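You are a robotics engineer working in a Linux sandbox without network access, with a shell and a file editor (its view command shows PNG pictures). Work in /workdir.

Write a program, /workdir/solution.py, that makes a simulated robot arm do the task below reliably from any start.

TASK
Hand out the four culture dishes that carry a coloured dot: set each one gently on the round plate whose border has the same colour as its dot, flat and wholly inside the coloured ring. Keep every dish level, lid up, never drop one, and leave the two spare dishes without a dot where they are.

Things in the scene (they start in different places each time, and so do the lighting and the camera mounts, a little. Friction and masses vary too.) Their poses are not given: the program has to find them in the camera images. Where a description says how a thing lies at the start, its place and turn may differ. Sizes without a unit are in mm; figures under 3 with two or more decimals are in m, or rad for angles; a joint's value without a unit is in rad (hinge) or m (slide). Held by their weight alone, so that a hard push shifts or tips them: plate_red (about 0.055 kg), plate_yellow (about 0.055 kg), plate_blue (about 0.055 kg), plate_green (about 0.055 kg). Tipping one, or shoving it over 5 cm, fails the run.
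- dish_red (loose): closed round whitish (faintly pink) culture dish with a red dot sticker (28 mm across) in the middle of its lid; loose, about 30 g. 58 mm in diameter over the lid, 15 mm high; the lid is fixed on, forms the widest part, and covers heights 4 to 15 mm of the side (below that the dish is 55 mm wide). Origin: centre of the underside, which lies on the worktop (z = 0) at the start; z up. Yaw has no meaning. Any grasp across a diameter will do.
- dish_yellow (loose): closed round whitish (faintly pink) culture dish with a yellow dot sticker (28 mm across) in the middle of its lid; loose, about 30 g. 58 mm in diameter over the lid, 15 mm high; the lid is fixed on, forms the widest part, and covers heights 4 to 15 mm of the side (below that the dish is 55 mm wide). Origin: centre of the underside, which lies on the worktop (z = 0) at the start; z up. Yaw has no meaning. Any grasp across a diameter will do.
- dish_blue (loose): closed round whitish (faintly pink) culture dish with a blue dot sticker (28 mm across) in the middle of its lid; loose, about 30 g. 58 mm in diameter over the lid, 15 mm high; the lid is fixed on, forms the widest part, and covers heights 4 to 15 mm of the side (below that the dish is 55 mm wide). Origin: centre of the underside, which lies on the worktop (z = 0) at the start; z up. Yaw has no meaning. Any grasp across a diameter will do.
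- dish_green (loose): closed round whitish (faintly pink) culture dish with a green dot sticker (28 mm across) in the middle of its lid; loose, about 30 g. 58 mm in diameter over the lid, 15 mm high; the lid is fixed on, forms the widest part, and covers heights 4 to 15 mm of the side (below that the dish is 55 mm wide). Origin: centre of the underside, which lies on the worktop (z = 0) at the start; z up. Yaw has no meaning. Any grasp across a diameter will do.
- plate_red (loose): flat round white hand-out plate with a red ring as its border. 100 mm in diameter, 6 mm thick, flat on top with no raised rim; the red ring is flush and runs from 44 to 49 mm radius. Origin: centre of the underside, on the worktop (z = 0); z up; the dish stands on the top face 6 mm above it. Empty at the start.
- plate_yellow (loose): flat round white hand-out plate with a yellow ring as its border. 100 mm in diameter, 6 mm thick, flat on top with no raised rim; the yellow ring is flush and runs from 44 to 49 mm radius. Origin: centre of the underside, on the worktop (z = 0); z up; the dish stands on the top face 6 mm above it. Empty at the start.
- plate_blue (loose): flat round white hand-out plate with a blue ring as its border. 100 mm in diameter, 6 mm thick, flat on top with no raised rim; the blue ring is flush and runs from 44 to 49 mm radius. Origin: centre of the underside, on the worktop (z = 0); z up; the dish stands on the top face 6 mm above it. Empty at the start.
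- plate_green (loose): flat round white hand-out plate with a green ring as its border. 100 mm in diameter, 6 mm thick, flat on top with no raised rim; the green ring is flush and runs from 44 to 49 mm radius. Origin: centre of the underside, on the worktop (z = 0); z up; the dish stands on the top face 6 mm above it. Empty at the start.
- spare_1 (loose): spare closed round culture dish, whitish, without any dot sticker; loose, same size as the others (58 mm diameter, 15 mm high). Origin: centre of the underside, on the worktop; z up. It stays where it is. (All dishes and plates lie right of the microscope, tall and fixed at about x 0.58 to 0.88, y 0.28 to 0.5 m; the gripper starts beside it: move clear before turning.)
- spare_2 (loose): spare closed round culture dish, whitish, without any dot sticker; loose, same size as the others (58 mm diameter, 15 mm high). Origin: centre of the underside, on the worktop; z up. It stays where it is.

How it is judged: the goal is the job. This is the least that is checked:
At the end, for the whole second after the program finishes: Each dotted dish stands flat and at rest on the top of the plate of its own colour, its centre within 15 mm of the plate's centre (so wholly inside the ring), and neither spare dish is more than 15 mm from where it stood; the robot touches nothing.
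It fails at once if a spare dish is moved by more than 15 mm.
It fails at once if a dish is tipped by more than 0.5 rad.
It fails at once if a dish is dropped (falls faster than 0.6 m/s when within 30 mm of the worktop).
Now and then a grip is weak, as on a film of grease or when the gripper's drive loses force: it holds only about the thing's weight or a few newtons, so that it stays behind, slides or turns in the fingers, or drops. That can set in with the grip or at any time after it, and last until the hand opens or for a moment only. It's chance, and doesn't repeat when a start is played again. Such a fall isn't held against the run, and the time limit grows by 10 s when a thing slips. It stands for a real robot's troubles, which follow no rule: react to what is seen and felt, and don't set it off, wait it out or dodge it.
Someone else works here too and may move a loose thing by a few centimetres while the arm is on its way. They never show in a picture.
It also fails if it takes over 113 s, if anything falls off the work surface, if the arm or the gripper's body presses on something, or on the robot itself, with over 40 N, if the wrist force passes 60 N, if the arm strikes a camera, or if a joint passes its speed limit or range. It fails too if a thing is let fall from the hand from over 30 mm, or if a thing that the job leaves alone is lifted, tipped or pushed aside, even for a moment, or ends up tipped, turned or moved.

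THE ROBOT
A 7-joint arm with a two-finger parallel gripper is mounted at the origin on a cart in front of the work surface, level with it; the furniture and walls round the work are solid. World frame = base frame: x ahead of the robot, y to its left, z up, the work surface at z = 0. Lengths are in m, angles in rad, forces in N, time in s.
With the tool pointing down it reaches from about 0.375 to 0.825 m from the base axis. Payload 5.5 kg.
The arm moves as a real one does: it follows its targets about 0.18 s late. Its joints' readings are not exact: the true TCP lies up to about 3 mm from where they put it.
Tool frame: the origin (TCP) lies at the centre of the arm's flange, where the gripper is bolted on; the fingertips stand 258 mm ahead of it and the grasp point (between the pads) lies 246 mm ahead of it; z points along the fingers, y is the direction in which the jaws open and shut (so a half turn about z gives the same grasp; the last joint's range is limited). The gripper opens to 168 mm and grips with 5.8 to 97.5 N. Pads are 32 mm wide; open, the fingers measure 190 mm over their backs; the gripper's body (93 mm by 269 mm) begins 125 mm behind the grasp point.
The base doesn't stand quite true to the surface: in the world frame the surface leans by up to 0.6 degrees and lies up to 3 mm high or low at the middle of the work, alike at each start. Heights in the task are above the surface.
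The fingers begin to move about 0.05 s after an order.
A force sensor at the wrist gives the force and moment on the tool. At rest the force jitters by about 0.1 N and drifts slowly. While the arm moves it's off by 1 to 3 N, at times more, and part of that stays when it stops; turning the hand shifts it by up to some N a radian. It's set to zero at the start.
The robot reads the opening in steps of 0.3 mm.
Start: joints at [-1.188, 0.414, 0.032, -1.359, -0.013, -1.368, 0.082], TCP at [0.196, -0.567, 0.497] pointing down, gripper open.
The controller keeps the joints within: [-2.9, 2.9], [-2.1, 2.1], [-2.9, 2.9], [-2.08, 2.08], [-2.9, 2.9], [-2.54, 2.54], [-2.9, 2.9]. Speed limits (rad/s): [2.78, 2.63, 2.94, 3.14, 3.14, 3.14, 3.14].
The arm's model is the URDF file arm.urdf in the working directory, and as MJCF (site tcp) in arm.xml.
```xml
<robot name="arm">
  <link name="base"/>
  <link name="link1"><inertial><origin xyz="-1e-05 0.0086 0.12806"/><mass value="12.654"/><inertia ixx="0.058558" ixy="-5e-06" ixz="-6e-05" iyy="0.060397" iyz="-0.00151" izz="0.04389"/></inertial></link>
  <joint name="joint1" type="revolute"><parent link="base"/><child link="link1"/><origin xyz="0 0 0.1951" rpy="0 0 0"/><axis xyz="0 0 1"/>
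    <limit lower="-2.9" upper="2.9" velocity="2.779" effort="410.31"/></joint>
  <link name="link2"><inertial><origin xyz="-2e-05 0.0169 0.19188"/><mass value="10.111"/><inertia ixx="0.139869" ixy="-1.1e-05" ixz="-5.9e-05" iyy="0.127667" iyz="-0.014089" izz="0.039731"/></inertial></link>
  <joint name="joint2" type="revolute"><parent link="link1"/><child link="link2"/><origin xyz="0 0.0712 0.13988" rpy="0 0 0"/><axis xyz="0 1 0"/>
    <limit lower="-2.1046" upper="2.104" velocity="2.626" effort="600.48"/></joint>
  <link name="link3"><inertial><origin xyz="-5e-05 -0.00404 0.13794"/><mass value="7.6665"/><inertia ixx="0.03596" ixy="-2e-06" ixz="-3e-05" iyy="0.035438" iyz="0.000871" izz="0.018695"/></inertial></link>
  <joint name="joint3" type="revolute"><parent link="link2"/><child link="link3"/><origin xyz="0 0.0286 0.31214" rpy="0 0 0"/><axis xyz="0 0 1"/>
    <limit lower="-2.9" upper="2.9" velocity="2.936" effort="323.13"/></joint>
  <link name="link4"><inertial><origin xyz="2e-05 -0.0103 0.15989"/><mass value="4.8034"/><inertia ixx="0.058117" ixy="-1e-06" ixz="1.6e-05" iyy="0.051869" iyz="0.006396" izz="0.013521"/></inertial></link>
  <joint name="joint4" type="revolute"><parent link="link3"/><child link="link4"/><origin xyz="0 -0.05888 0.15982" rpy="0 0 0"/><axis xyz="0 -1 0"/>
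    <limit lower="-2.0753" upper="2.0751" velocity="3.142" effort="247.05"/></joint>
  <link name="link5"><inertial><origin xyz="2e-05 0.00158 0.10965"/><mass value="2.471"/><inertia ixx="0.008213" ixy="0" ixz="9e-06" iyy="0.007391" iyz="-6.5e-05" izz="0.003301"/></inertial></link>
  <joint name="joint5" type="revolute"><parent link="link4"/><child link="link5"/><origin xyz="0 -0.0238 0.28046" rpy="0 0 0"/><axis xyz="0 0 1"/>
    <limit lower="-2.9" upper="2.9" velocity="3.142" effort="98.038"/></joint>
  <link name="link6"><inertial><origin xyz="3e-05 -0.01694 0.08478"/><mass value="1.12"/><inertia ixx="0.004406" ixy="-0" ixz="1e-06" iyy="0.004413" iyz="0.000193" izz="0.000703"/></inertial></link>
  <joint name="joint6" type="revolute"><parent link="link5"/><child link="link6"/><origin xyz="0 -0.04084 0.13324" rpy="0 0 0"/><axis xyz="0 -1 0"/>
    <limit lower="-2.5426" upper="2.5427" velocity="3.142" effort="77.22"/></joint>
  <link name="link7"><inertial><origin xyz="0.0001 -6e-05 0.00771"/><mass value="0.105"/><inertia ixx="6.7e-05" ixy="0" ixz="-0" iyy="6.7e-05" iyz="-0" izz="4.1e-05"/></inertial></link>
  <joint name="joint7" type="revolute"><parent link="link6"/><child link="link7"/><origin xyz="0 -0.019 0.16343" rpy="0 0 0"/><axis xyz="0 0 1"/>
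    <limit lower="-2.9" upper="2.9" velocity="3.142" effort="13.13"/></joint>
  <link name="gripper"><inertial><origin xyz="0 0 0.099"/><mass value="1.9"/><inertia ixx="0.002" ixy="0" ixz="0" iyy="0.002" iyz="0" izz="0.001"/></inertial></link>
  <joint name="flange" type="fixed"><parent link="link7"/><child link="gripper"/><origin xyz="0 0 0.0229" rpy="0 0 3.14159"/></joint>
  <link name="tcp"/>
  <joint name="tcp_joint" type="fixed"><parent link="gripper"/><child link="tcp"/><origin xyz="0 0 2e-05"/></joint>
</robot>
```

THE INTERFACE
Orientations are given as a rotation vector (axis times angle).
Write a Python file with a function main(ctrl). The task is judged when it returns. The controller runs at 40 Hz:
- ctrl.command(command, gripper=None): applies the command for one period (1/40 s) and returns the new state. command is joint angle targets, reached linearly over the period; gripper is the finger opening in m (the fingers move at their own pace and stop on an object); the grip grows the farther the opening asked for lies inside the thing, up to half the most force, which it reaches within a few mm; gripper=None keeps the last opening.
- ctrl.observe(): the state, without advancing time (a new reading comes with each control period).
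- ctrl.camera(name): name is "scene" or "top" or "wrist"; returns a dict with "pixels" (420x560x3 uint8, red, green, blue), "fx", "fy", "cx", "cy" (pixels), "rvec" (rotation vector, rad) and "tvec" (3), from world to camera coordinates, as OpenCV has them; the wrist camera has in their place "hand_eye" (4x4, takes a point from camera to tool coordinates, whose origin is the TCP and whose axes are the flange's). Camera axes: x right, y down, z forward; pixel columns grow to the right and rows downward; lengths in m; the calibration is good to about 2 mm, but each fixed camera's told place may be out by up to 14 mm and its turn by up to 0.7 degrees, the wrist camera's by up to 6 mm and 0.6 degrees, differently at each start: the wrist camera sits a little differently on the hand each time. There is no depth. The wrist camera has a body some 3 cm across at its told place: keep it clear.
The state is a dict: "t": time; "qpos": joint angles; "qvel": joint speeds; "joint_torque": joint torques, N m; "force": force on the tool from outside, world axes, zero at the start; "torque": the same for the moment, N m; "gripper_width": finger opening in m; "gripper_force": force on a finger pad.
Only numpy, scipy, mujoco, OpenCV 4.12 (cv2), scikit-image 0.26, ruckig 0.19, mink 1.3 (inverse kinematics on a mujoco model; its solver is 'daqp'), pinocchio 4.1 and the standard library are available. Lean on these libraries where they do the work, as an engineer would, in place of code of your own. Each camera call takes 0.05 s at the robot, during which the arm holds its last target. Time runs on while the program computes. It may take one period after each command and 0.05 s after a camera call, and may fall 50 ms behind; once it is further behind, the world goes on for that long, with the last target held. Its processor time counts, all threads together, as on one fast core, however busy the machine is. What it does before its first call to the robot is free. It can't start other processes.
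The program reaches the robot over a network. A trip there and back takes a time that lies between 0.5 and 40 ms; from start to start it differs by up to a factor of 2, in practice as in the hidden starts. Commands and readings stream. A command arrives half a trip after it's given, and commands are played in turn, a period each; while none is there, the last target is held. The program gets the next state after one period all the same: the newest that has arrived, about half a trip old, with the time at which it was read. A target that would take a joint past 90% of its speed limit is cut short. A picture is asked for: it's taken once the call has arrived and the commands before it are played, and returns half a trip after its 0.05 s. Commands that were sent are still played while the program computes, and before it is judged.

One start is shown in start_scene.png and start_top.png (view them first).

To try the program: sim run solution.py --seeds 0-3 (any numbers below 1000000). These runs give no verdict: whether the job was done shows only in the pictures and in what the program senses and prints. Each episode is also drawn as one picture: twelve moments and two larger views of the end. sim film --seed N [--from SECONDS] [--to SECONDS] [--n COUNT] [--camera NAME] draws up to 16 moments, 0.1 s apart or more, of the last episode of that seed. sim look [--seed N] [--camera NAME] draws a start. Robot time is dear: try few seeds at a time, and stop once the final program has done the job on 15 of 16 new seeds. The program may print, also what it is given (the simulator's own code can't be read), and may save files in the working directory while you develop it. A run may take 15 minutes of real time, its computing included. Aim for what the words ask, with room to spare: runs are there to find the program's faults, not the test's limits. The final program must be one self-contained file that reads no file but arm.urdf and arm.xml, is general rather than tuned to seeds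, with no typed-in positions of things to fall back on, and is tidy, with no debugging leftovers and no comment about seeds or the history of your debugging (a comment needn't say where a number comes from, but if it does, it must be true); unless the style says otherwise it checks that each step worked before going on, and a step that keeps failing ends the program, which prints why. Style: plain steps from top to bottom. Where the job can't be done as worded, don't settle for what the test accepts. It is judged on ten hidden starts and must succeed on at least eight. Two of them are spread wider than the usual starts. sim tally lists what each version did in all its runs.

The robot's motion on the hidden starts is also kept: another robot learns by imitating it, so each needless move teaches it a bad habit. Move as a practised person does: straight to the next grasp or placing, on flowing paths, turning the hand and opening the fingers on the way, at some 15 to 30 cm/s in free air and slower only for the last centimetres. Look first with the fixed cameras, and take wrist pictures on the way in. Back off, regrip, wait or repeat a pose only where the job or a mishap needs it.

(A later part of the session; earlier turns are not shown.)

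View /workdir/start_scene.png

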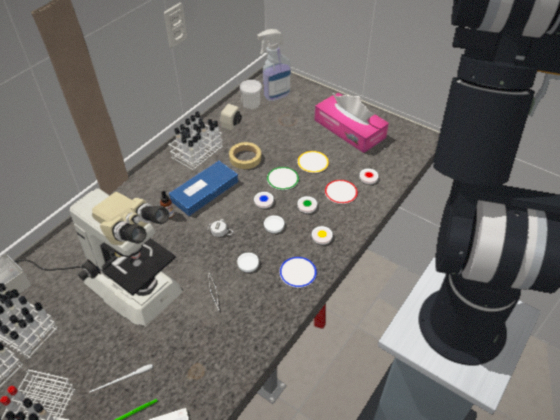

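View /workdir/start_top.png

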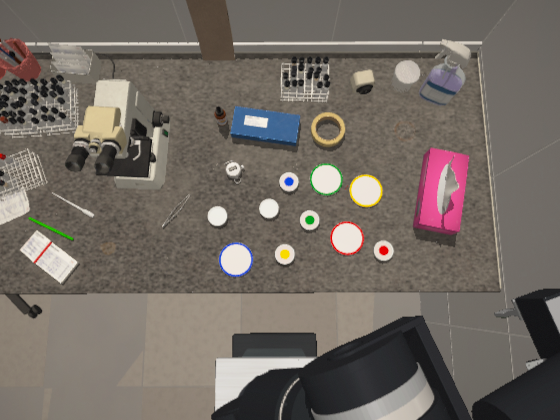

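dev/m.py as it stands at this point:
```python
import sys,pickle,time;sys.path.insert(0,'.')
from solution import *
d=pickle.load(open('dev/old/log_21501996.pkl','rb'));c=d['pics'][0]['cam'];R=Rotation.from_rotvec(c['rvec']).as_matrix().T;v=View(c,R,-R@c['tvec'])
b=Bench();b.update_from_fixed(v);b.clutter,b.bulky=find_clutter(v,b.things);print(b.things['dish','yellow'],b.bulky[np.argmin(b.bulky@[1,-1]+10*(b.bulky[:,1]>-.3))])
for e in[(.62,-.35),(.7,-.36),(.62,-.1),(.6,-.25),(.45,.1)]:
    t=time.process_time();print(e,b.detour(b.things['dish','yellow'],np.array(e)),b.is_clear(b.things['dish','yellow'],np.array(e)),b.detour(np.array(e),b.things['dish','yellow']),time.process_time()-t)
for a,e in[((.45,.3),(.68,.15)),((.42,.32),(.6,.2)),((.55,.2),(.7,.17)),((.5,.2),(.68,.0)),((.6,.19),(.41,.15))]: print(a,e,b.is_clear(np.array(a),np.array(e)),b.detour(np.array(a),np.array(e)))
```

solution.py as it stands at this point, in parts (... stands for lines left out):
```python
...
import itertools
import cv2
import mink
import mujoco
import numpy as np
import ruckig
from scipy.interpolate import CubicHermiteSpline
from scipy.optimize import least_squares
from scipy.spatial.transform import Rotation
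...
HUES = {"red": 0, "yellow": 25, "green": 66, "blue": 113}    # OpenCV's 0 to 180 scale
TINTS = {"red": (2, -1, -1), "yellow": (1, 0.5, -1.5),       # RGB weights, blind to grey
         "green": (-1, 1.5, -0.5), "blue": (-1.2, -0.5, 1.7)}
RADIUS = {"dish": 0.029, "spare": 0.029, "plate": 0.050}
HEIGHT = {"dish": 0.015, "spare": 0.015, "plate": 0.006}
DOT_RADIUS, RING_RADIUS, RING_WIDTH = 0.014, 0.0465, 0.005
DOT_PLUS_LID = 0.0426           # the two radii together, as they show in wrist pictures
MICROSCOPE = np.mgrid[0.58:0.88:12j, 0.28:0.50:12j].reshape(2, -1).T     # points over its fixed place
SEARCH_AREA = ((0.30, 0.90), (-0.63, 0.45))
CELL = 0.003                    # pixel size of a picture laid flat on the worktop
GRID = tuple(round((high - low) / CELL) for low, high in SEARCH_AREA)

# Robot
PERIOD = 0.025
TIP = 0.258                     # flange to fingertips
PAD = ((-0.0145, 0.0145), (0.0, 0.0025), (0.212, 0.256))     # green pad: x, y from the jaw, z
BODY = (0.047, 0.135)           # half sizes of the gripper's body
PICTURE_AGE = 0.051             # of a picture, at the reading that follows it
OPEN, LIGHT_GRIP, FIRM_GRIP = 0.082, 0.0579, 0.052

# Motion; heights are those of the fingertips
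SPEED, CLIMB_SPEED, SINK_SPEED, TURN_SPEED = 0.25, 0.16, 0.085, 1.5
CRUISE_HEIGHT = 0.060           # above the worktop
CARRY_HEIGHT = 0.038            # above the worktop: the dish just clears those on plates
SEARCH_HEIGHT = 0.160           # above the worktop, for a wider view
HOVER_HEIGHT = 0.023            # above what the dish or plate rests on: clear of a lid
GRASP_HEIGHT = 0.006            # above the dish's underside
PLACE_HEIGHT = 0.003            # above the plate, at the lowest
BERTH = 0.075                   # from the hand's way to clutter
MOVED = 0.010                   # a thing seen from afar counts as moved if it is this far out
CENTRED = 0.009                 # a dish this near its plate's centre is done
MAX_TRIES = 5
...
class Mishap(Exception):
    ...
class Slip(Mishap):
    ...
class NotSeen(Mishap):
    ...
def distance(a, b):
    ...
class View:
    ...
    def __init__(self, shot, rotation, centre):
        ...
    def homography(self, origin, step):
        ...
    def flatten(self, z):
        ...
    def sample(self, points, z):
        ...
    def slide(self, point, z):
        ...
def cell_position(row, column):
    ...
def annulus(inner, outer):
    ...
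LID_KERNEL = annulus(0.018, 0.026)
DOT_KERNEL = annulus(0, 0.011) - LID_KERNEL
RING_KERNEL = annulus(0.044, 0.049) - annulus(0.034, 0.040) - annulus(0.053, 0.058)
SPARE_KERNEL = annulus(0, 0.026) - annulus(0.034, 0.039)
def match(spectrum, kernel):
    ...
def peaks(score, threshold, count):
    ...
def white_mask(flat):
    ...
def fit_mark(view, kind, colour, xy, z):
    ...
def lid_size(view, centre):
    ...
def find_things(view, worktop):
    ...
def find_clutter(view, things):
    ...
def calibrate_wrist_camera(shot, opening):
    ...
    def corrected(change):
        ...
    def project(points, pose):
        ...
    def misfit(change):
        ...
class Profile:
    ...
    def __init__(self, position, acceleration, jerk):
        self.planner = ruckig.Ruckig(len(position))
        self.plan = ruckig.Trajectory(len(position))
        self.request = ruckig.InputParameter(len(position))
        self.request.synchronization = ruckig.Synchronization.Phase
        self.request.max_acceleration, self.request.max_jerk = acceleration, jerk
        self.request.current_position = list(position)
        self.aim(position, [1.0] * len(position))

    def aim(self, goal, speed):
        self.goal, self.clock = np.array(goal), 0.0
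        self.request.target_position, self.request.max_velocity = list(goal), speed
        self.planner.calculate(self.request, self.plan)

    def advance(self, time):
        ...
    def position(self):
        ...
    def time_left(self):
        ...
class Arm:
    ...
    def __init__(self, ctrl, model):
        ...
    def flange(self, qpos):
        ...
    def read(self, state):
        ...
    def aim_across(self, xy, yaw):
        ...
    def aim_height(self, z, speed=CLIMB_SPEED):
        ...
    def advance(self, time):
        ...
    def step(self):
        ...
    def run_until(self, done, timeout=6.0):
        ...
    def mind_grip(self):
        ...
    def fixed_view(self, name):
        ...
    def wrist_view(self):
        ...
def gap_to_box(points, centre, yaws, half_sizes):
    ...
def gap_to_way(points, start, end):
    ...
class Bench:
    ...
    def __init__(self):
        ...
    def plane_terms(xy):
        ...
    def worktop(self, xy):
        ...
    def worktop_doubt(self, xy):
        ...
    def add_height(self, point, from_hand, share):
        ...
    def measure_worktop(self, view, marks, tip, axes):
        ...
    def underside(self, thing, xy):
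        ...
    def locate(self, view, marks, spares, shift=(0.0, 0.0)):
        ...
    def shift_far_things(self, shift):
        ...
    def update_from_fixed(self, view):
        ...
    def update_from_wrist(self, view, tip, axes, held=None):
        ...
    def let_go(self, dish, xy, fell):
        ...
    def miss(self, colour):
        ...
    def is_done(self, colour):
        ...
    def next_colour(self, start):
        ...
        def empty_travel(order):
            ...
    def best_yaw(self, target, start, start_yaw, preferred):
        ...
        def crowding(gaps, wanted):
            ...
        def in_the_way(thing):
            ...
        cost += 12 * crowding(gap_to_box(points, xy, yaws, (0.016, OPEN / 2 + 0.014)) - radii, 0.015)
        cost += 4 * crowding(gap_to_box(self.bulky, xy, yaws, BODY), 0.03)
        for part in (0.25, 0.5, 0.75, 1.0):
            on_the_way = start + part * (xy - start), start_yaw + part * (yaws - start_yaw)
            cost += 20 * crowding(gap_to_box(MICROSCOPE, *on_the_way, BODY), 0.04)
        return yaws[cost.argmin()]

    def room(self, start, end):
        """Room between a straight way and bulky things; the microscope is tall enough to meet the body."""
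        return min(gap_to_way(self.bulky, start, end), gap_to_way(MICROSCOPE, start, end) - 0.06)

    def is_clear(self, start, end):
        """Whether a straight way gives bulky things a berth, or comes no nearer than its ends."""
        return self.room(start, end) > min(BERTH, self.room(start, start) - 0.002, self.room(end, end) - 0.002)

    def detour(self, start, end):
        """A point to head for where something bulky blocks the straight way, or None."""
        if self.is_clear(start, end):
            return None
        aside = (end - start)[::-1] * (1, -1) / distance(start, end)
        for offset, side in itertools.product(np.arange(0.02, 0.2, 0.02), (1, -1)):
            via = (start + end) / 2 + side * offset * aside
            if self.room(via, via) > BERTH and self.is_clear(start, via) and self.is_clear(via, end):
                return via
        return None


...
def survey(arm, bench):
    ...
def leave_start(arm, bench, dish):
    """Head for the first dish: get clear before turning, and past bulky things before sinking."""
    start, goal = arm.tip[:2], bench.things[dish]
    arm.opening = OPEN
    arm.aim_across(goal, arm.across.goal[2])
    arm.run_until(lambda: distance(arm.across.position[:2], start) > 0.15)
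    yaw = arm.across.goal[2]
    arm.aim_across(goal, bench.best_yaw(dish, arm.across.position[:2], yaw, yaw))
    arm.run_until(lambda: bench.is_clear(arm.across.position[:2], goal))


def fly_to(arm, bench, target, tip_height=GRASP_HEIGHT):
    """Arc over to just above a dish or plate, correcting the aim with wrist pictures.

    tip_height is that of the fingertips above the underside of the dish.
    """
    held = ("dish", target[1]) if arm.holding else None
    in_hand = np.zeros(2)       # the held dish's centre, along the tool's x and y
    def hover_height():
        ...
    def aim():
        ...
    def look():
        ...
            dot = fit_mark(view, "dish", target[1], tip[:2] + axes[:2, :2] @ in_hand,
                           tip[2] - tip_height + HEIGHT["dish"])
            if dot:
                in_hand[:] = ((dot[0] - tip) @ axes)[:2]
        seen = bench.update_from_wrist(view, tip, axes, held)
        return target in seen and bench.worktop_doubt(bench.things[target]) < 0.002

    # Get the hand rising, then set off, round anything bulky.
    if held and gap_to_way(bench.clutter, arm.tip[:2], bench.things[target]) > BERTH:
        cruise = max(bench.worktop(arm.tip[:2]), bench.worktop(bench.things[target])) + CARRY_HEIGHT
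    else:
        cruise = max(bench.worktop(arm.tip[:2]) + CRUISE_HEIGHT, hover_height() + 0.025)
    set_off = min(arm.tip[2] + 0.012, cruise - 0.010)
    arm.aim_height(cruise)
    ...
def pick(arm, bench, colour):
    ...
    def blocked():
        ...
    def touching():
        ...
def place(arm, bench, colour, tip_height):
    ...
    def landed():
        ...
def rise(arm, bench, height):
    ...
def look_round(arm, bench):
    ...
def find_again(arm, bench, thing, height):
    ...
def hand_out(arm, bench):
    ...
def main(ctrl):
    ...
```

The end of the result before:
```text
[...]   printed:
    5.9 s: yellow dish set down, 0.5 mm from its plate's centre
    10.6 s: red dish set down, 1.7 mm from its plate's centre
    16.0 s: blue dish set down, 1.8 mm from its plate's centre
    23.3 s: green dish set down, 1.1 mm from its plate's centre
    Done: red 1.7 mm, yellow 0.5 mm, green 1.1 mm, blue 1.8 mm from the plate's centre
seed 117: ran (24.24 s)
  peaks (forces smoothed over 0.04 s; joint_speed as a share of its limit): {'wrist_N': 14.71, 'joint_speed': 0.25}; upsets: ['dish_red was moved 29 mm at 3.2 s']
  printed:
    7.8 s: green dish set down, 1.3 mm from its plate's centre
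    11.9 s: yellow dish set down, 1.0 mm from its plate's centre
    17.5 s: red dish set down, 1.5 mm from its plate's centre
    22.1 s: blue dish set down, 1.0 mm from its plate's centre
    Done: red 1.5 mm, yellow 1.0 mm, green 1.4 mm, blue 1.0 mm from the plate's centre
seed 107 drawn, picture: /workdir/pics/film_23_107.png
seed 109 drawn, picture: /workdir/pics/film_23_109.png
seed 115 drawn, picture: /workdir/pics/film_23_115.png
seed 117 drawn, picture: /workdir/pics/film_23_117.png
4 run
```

```bash
cd /workdir; sed -i 's/gap_to_way(MICROSCOPE, start, end) - 0.06)/gap_to_way(MICROSCOPE, start, end) - 0.04)/' solution.py; python dev/m.py | tail -5
cat > dev/q.py <<'E'
import sys;sys.path.insert(0,'.')
from solution import *
r=np.random.default_rng(0);err=n=0;worst=0
for k in range(20000):
    a=Profile([.5,0,0.],[0.7,0.7,4.0],[4.,4.,25.]);u=Profile([.01],[.7],[6.]);g=np.array([.5,0,0.])
    for j in range(8):
        sc=r.choice([0,1e-9,1e-5,1e-3,.03,.2]);g=g+np.r_[r.normal(size=2)*sc,r.choice([0,0,.5,-1])*(sc>.01)]
        way=np.abs(g[:2]-a.position[:2])+1e-9;s=SPEED*way.max()/np.linalg.norm(way);n+=1
        try: a.aim(g,[s,s,1.5]);u.aim([u.goal[0]+r.normal()*sc/5],[r.choice([.16,.085])])
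        except Exception as e: err+=1;last=str(e)[:80];break
        t=max(a.time_left-r.choice([0,.02,.1,.5]),0);a.advance(t);u.advance(r.uniform(0,.7))
print(n,err,last if err else '')
E
python dev/q.py
```

View /workdir/pics/film_23_115.png

```text
(0.45, 0.3) (0.68, 0.15) False [0.49944787 0.12448673]
(0.42, 0.32) (0.6, 0.2) False [0.46562398 0.19343598]
(0.55, 0.2) (0.7, 0.17) True None
(0.5, 0.2) (0.68, 0.0) True None
(0.6, 0.19) (0.41, 0.15) True None
159926 39 
[ruckig] error in step 2 in dof: 1 for t sync: 0.100000 input: 
inp.synchroniza
```

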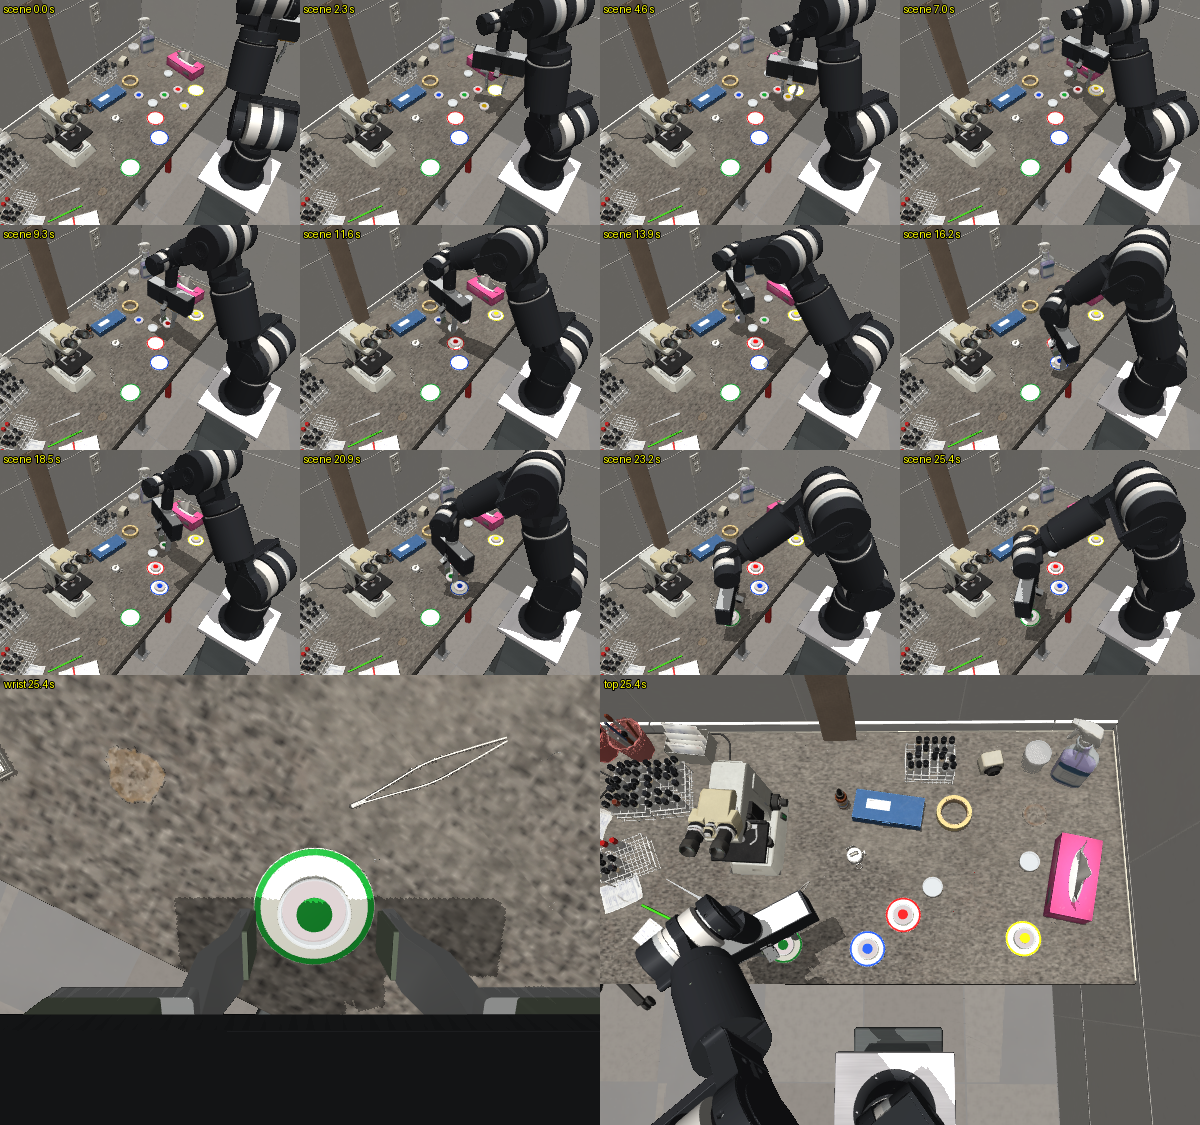

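```bash
cd /workdir; python - <<'E'
s=open('solution.py').read()
s=s.replace("        self.request.synchronization = ruckig.Synchronization.Phase\n","")
s=s.replace("""        self.planner.calculate(self.request, self.plan)
""","""        try:
            self.request.synchronization = ruckig.Synchronization.Phase
            self.planner.calculate(self.request, self.plan)
        except ruckig.RuckigError:      # axes that are all but at their goals can't always be kept in step
            self.request.synchronization = ruckig.Synchronization.No
            self.planner.calculate(self.request, self.plan)
""")
open('solution.py','w').write(s)
E
python dev/q.py && sim run solution.py --seeds 200-207 | grep -v "set down\|printed"
```

```text
160000 0 
seed 200: ran (22.85 s)
  peaks (forces smoothed over 0.04 s; joint_speed as a share of its limit): {'wrist_N': 14.66, 'joint_speed': 0.45}
    Done: red 2.1 mm, yellow 3.6 mm, green 2.0 mm, blue 3.2 mm from the plate's centre
seed 201: ran (23.57 s)
  peaks (forces smoothed over 0.04 s; joint_speed as a share of its limit): {'wrist_N': 12.3, 'joint_speed': 0.47}
    Done: red 1.8 mm, yellow 0.2 mm, green 2.3 mm, blue 0.9 mm from the plate's centre
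seed 202: ran (25.42 s)
  peaks (forces smoothed over 0.04 s; joint_speed as a share of its limit): {'wrist_N': 15.55, 'joint_speed': 0.51}
    Done: red 3.3 mm, yellow 1.6 mm, green 2.5 mm, blue 1.8 mm from the plate's centre
seed 203: ran (24.15 s)
  peaks (forces smoothed over 0.04 s; joint_speed as a share of its limit): {'wrist_N': 14.67, 'joint_speed': 0.58}; upsets: ['dish_red was moved 23 mm at 1.8 s']
    Done: red 0.3 mm, yellow 1.2 mm, green 0.4 mm, blue 0.5 mm from the plate's centre
seed 204: ran (25.35 s)
  peaks (forces smoothed over 0.04 s; joint_speed as a share of its limit): {'wrist_N': 14.74, 'joint_speed': 0.38}
    Done: red 0.9 mm, yellow 0.6 mm, green 1.1 mm, blue 1.2 mm from the plate's centre
seed 205: ran (25.12 s)
  peaks (forces smoothed over 0.04 s; joint_speed as a share of its limit): {'wrist_N': 12.25, 'joint_speed': 0.43}; upsets: ['dish_red was moved 21 mm at 2.3 s']
    Done: red 2.7 mm, yellow 1.0 mm, green 1.3 mm, blue 2.1 mm from the plate's centre
seed 206: ran (28.42 s)
  peaks (forces smoothed over 0.04 s; joint_speed as a share of its limit): {'wrist_N': 13.57, 'joint_speed': 0.5}; upsets: ['dish_red was moved 22 mm at 5.3 s']
    Done: red 1.5 mm, yellow 0.9 mm, green 0.4 mm, blue 0.8 mm from the plate's centre
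seed 207: ran (24.22 s)
  peaks (forces smoothed over 0.04 s; joint_speed as a share of its limit): {'wrist_N': 13.61, 'joint_speed': 0.29}; upsets: ['dish_red was moved 16 mm at 1.6 s']
    Done: red 2.6 mm, yellow 1.7 mm, green 1.1 mm, blue 1.0 mm from the plate's centre
seed 200 drawn, picture: /workdir/pics/film_31_200.png
seed 201 drawn, picture: /workdir/pics/film_31_201.png
seed 202 drawn, picture: /workdir/pics/film_31_202.png
seed 203 drawn, picture: /workdir/pics/film_31_203.png
seed 204 drawn, picture: /workdir/pics/film_31_204.png
seed 205 drawn, picture: /workdir/pics/film_31_205.png
seed 206 drawn, picture: /workdir/pics/film_31_206.png
seed 207 drawn, picture: /workdir/pics/film_31_207.png
8 run
```

```bash
cd /workdir; sim run solution.py --seeds 208-215 | grep -v "set down\|printed\|drawn"; python - <<'E'
import cv2,glob,numpy as np
I=[]
for s in range(200,216):
    im=cv2.imread(sorted(glob.glob(f'pics/film_*_{s}.png'))[-1]);a=im[675:1125,600:1200][110:340,130:550].copy();w=cv2.resize(im[675:1035,130:470],(217,230))
    cv2.putText(a,str(s),(5,20),0,.7,(0,255,255),2);I.append(np.hstack([a,w]))
I+=[0*I[0]]*2
cv2.imwrite('m.png',np.vstack([np.hstack(I[i:i+3]) for i in range(0,18,3)]))
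E
sim tally solution.py
```

View /workdir/m.png

```text
seed 208: ran (21.77 s)
  peaks (forces smoothed over 0.04 s; joint_speed as a share of its limit): {'wrist_N': 16.28, 'joint_speed': 0.25}
    Done: red 0.7 mm, yellow 0.5 mm, green 1.8 mm, blue 0.2 mm from the plate's centre
seed 209: ran (25.71 s)
  peaks (forces smoothed over 0.04 s; joint_speed as a share of its limit): {'wrist_N': 14.76, 'joint_speed': 0.48}
    Done: red 1.2 mm, yellow 1.1 mm, green 0.8 mm, blue 1.3 mm from the plate's centre
seed 210: ran (28.5 s)
  peaks (forces smoothed over 0.04 s; joint_speed as a share of its limit): {'wrist_N': 14.56, 'joint_speed': 0.89}; upsets: ['dish_red was moved 23 mm at 3.4 s']
    Done: red 1.6 mm, yellow 1.9 mm, green 1.2 mm, blue 1.3 mm from the plate's centre
seed 211: ran (21.43 s)
  peaks (forces smoothed over 0.04 s; joint_speed as a share of its limit): {'wrist_N': 14.7, 'joint_speed': 0.37}; upsets: ['dish_red was moved 22 mm at 7.1 s']
    Done: red 2.0 mm, yellow 2.2 mm, green 2.3 mm, blue 1.7 mm from the plate's centre
seed 212: ran (22.43 s)
  peaks (forces smoothed over 0.04 s; joint_speed as a share of its limit): {'wrist_N': 15.66, 'joint_speed': 0.51}
    Done: red 2.3 mm, yellow 2.4 mm, green 0.8 mm, blue 0.9 mm from the plate's centre
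seed 213: ran (22.33 s)
  peaks (forces smoothed over 0.04 s; joint_speed as a share of its limit): {'wrist_N': 13.2, 'joint_speed': 0.32}
    Done: red 1.5 mm, yellow 0.9 mm, green 0.9 mm, blue 0.7 mm from the plate's centre
seed 214: ran (25.87 s)
  peaks (forces smoothed over 0.04 s; joint_speed as a share of its limit): {'wrist_N': 13.51, 'joint_speed': 0.33}; upsets: ['dish_red was moved 24 mm at 5.7 s']
    Done: red 1.5 mm, yellow 1.6 mm, green 0.8 mm, blue 0.8 mm from the plate's centre
seed 215: ran (25.92 s)
  peaks (forces smoothed over 0.04 s; joint_speed as a share of its limit): {'wrist_N': 13.15, 'joint_speed': 0.38}; upsets: ['dish_red was moved 25 mm at 2.1 s']
    Done: red 1.2 mm, yellow 2.2 mm, green 0.7 mm, blue 2.0 mm from the plate's centre
8 run
version 1, probe.py: 1 runs, on seeds 0; peak wrist force 0 N, highest fall 0 mm, largest shift of a thing to be left alone 0 mm
version 2, probe.py: 1 runs, on seeds 0; peak wrist force 51 N, highest fall 0 mm, largest shift of a thing to be left alone 0 mm
version 3, dbg.py: 12 runs, on seeds 0-9; peak wrist force 58 N, highest fall 0 mm, largest shift of a thing to be left alone 0 mm
version 4, drop.py: 2 runs, on seeds 10-11; peak wrist force 14 N, highest fall 37 mm, largest shift of a thing to be left alone 0 mm
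version 5, drop.py: 3 runs, on seeds 10,12-13; peak wrist force 12 N, highest fall 19 mm, largest shift of a thing to be left alone 0 mm
version 6, solution.py: 4 runs, on seeds 107,109,115,117; peak wrist force 15 N, highest fall 0 mm, largest shift of a thing to be left alone 0 mm
version 7, solution.py as it stands: 16 runs, on seeds 200-215; peak wrist force 16 N, highest fall 0 mm, largest shift of a thing to be left alone 0 mm
```

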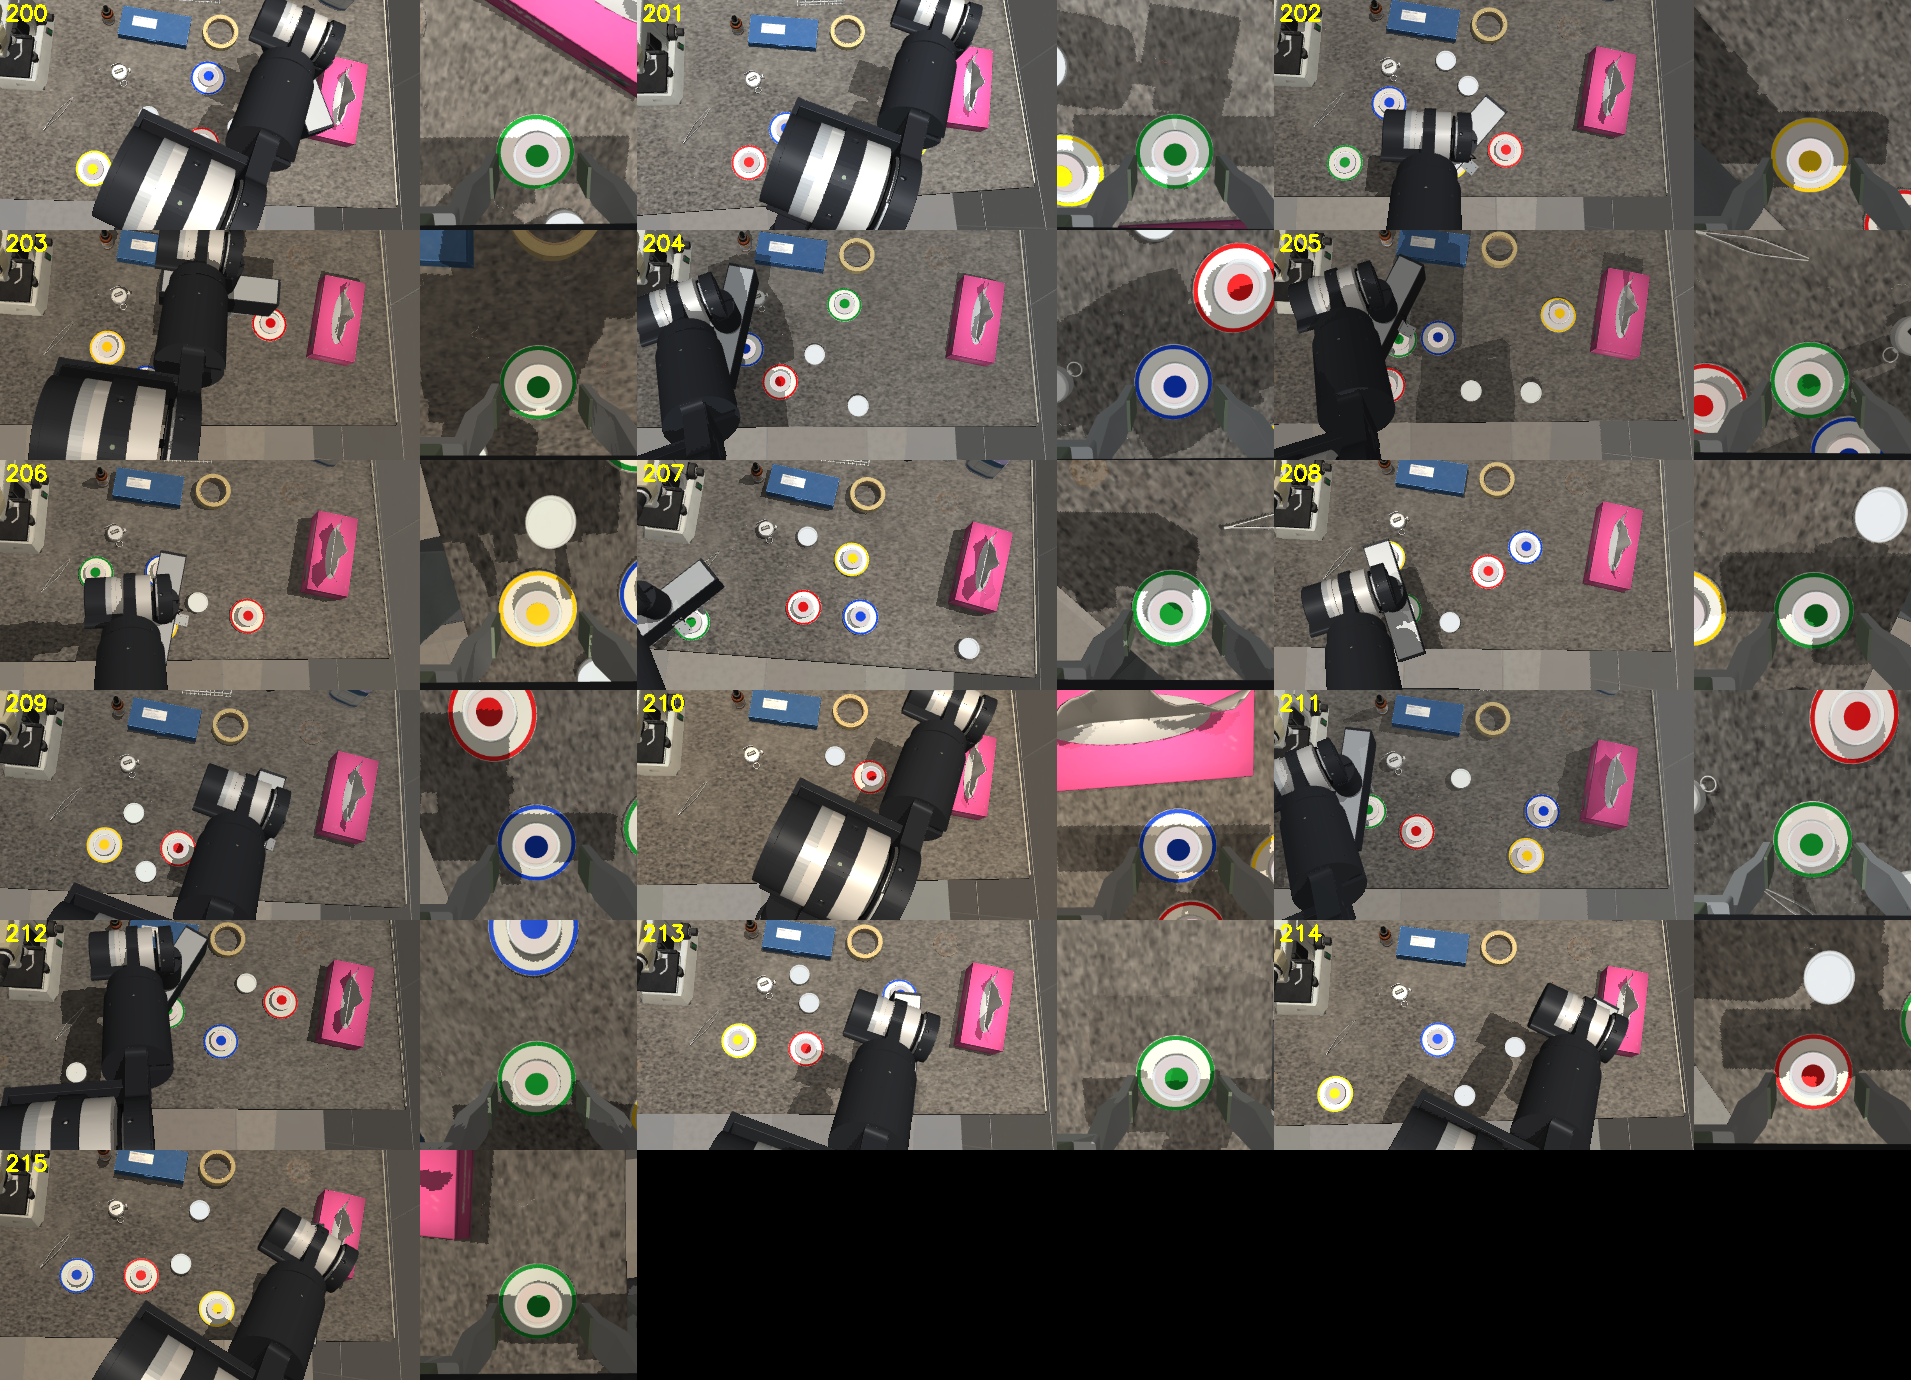

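```bash
cd /workdir; sim film --seed 210 --from 0 --to 28 --n 16 --camera scene; cp pics/film_*_210.png m2.png; cp $(ls -t pics/part_*_210.png | head -1) m.png
```

View /workdir/m.png

```text
picture: /workdir/pics/part_1_210.png
```

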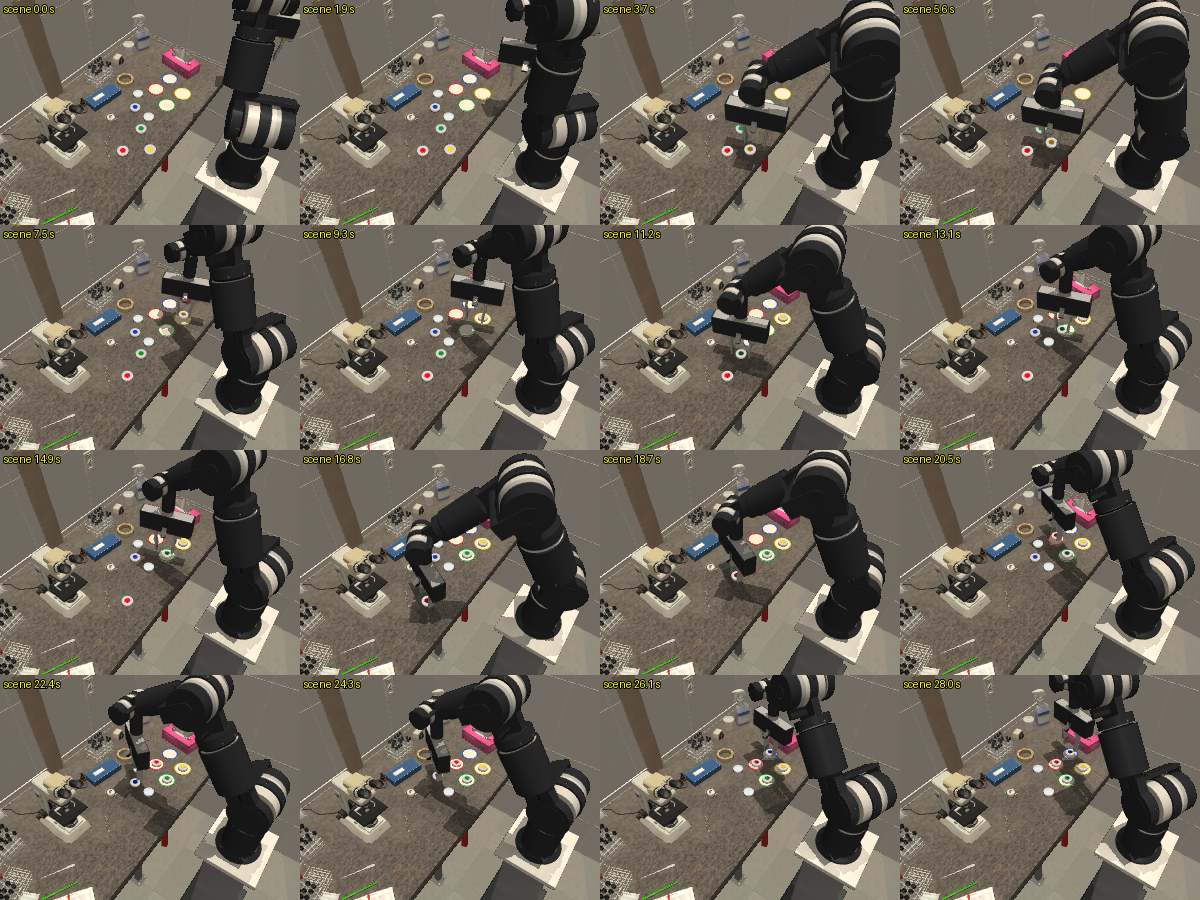

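```bash
cd /workdir; cp solution.py dev/v7.py; python - <<'E'
s=open('solution.py').read()
def rep(a,b):
    global s
    assert s.count(a)==1,a
    s=s.replace(a,b)
def between(a,b,new):
    global s
    i=s.index(a);j=s.index(b,i);s=s[:i]+new+s[j:]
rep("PICTURE_AGE =","INNER_REACH = 0.42              # nearer to the base than this, the elbow has to swing aside\nPICTURE_AGE =")
between("    def room(","    def is_clear",'''    def room(self, start, end):
        """Room between a straight way and what it should go round; BERTH is enough.

        The microscope needs more than other bulky things: it is tall enough to meet the body.
        """
        return min(gap_to_way(self.bulky, start, end),
                   gap_to_way(MICROSCOPE, start, end) - 0.04,
                   gap_to_way(np.zeros((1, 2)), start, end) - INNER_REACH + BERTH)

''')
rep("Whether a straight way gives bulky things a berth, or comes no nearer than its ends.","Whether a straight way has enough room, or no less than its ends have.")
rep("where something bulky blocks the straight way","where the straight way lacks room")
rep("np.arange(0.02, 0.2, 0.02)","np.arange(0.01, 0.25, 0.01)")
between('    """Head for the first dish','def fly_to','''    """Head for the first dish: get clear before turning, and have a free way before sinking."""
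    start, goal, yaw = arm.tip[:2], bench.things[dish], arm.across.goal[2]
    via = bench.detour(start, goal)
    arm.opening = OPEN
    arm.aim_across(goal if via is None else via, yaw)
    arm.run_until(lambda: distance(arm.across.position[:2], start) > 0.15
                  and bench.is_clear(arm.across.position[:2], goal))


''')
rep("then set off, round anything bulky.","then set off, on a curve if the straight way lacks room.")
rep("0.25, 0.16, 0.085, 1.5","0.25, 0.16, 0.085, 1.3")
open('solution.py','w').write(s)
E
cat > dev/r.py <<'E'
import sys,pickle,importlib;sys.path.insert(0,'.');sys.path.insert(0,'dev')
import numpy as np,cv2
from scipy.spatial.transform import Rotation
np.set_printoptions(precision=2,suppress=True)
LIM=np.array([2.78,2.63,2.94,3.14,3.14,3.14,3.14])
c0=pickle.load(open('dev/old/log_21501996.pkl','rb'))['pics'][0]['cam'];ims=[]
for name in('v7','solution'):
  S=importlib.import_module(name);R=Rotation.from_rotvec(c0['rvec']).as_matrix().T;v=S.View(c0,R,-R@c0['tvec'])
  b0=S.Bench();b0.update_from_fixed(v);cl,bu=S.find_clutter(v,b0.things);m=S.mujoco.MjModel.from_xml_path('arm.xml')
  class C:
    def __init__(s): s.q=np.array([-1.188,.414,.032,-1.359,-.013,-1.368,.082]);s.t=0;s.vm=0;s.P=[]
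    def observe(s):return dict(qpos=s.q,t=s.t,gripper_width=.1)
    def command(s,q,g): s.vm=np.maximum(s.vm,abs(q-s.q)*40/LIM);s.q=q.copy();s.t+=.025;s.P.append(a.tip.copy());return s.observe()
  S.Arm.wrist_view=lambda s:(None,None,None);S.Bench.update_from_wrist=lambda s,*k:s.things;S.Bench.worktop_doubt=lambda s,xy:0
  r=np.random.default_rng(1);out=[];im=np.full((650,1000,3),255,'uint8');px=lambda P:np.c_[(.38-P[:,1])*1e3,(.8-P[:,0])*1e3].astype('i')
  for q in px(np.vstack([cl,S.MICROSCOPE])): cv2.circle(im,tuple(q.tolist()),2,(0,0,255),-1)
  def pt():
    while 1:
        p=np.array([r.choice([r.uniform(.38,.44),r.uniform(.38,.72)]),r.uniform(-.47,.32)])
        if S.gap_to_way(cl,p,p)>.06 and S.gap_to_way(S.MICROSCOPE,p,p)>.1 and np.hypot(*p)<.79:return p
  for k in range(70):
    c=C();a=S.Arm(c,m);b=S.Bench();b.clutter,b.bulky=cl,bu;b.things={('dish','red'):pt(),('dish','blue'):pt(),('spare',0):np.array([2.,2])}
    for t in(('dish','red'),('dish','blue')):
        c.vm=0;c.P=[];t0=c.t
        if t[1]=='red':S.leave_start(a,b,t)
        S.fly_to(a,b,t);a.aim_height(.006);a.run_until(lambda:a.upright.time_left==0);P=np.array(c.P)
        out.append((c.vm.max(),c.vm.argmax(),np.linalg.norm(np.diff(P[:,:2],axis=0),axis=1).sum()/max(np.linalg.norm(P[0,:2]-P[-1,:2]),1e-3),c.t-t0,t[1]=='red',*b.things[t]))
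        cv2.polylines(im,[px(P)],False,(255,0,0) if t[1]=='red' else (0,150,0),1,16)
  o=np.array(out);print(name,o[np.argsort(-o[:,0])[:5]],'ratio',np.sort(o[:,2])[-4:],'T',o[:,3].max());ims.append(im)
cv2.imwrite('m.png',np.hstack(ims))
E
python dev/r.py
```

View /workdir/m.png

```text
v7 [[1.09 0.   1.   4.45 1.   0.4  0.29]
 [1.08 0.   1.   4.55 1.   0.41 0.31]
 [1.06 0.   1.   4.5  1.   0.41 0.3 ]
 [1.05 0.   1.   4.42 1.   0.41 0.28]
 [1.04 0.   1.   4.47 1.   0.42 0.29]] ratio [1.   1.   1.01 1.01] T 4.549999999999997
solution [[ 0.76  0.    1.05  4.07  1.    0.38  0.04]
 [ 0.74  0.    1.01  3.57  1.    0.39 -0.05]
 [ 0.7   0.    1.02  3.65  1.    0.4  -0.03]
 [ 0.7   0.    1.07  4.05  1.    0.39  0.06]
 [ 0.69  0.    1.    2.03  0.    0.58 -0.14]] ratio [1.13 1.13 1.14 1.16] T 5.300000000000008
```

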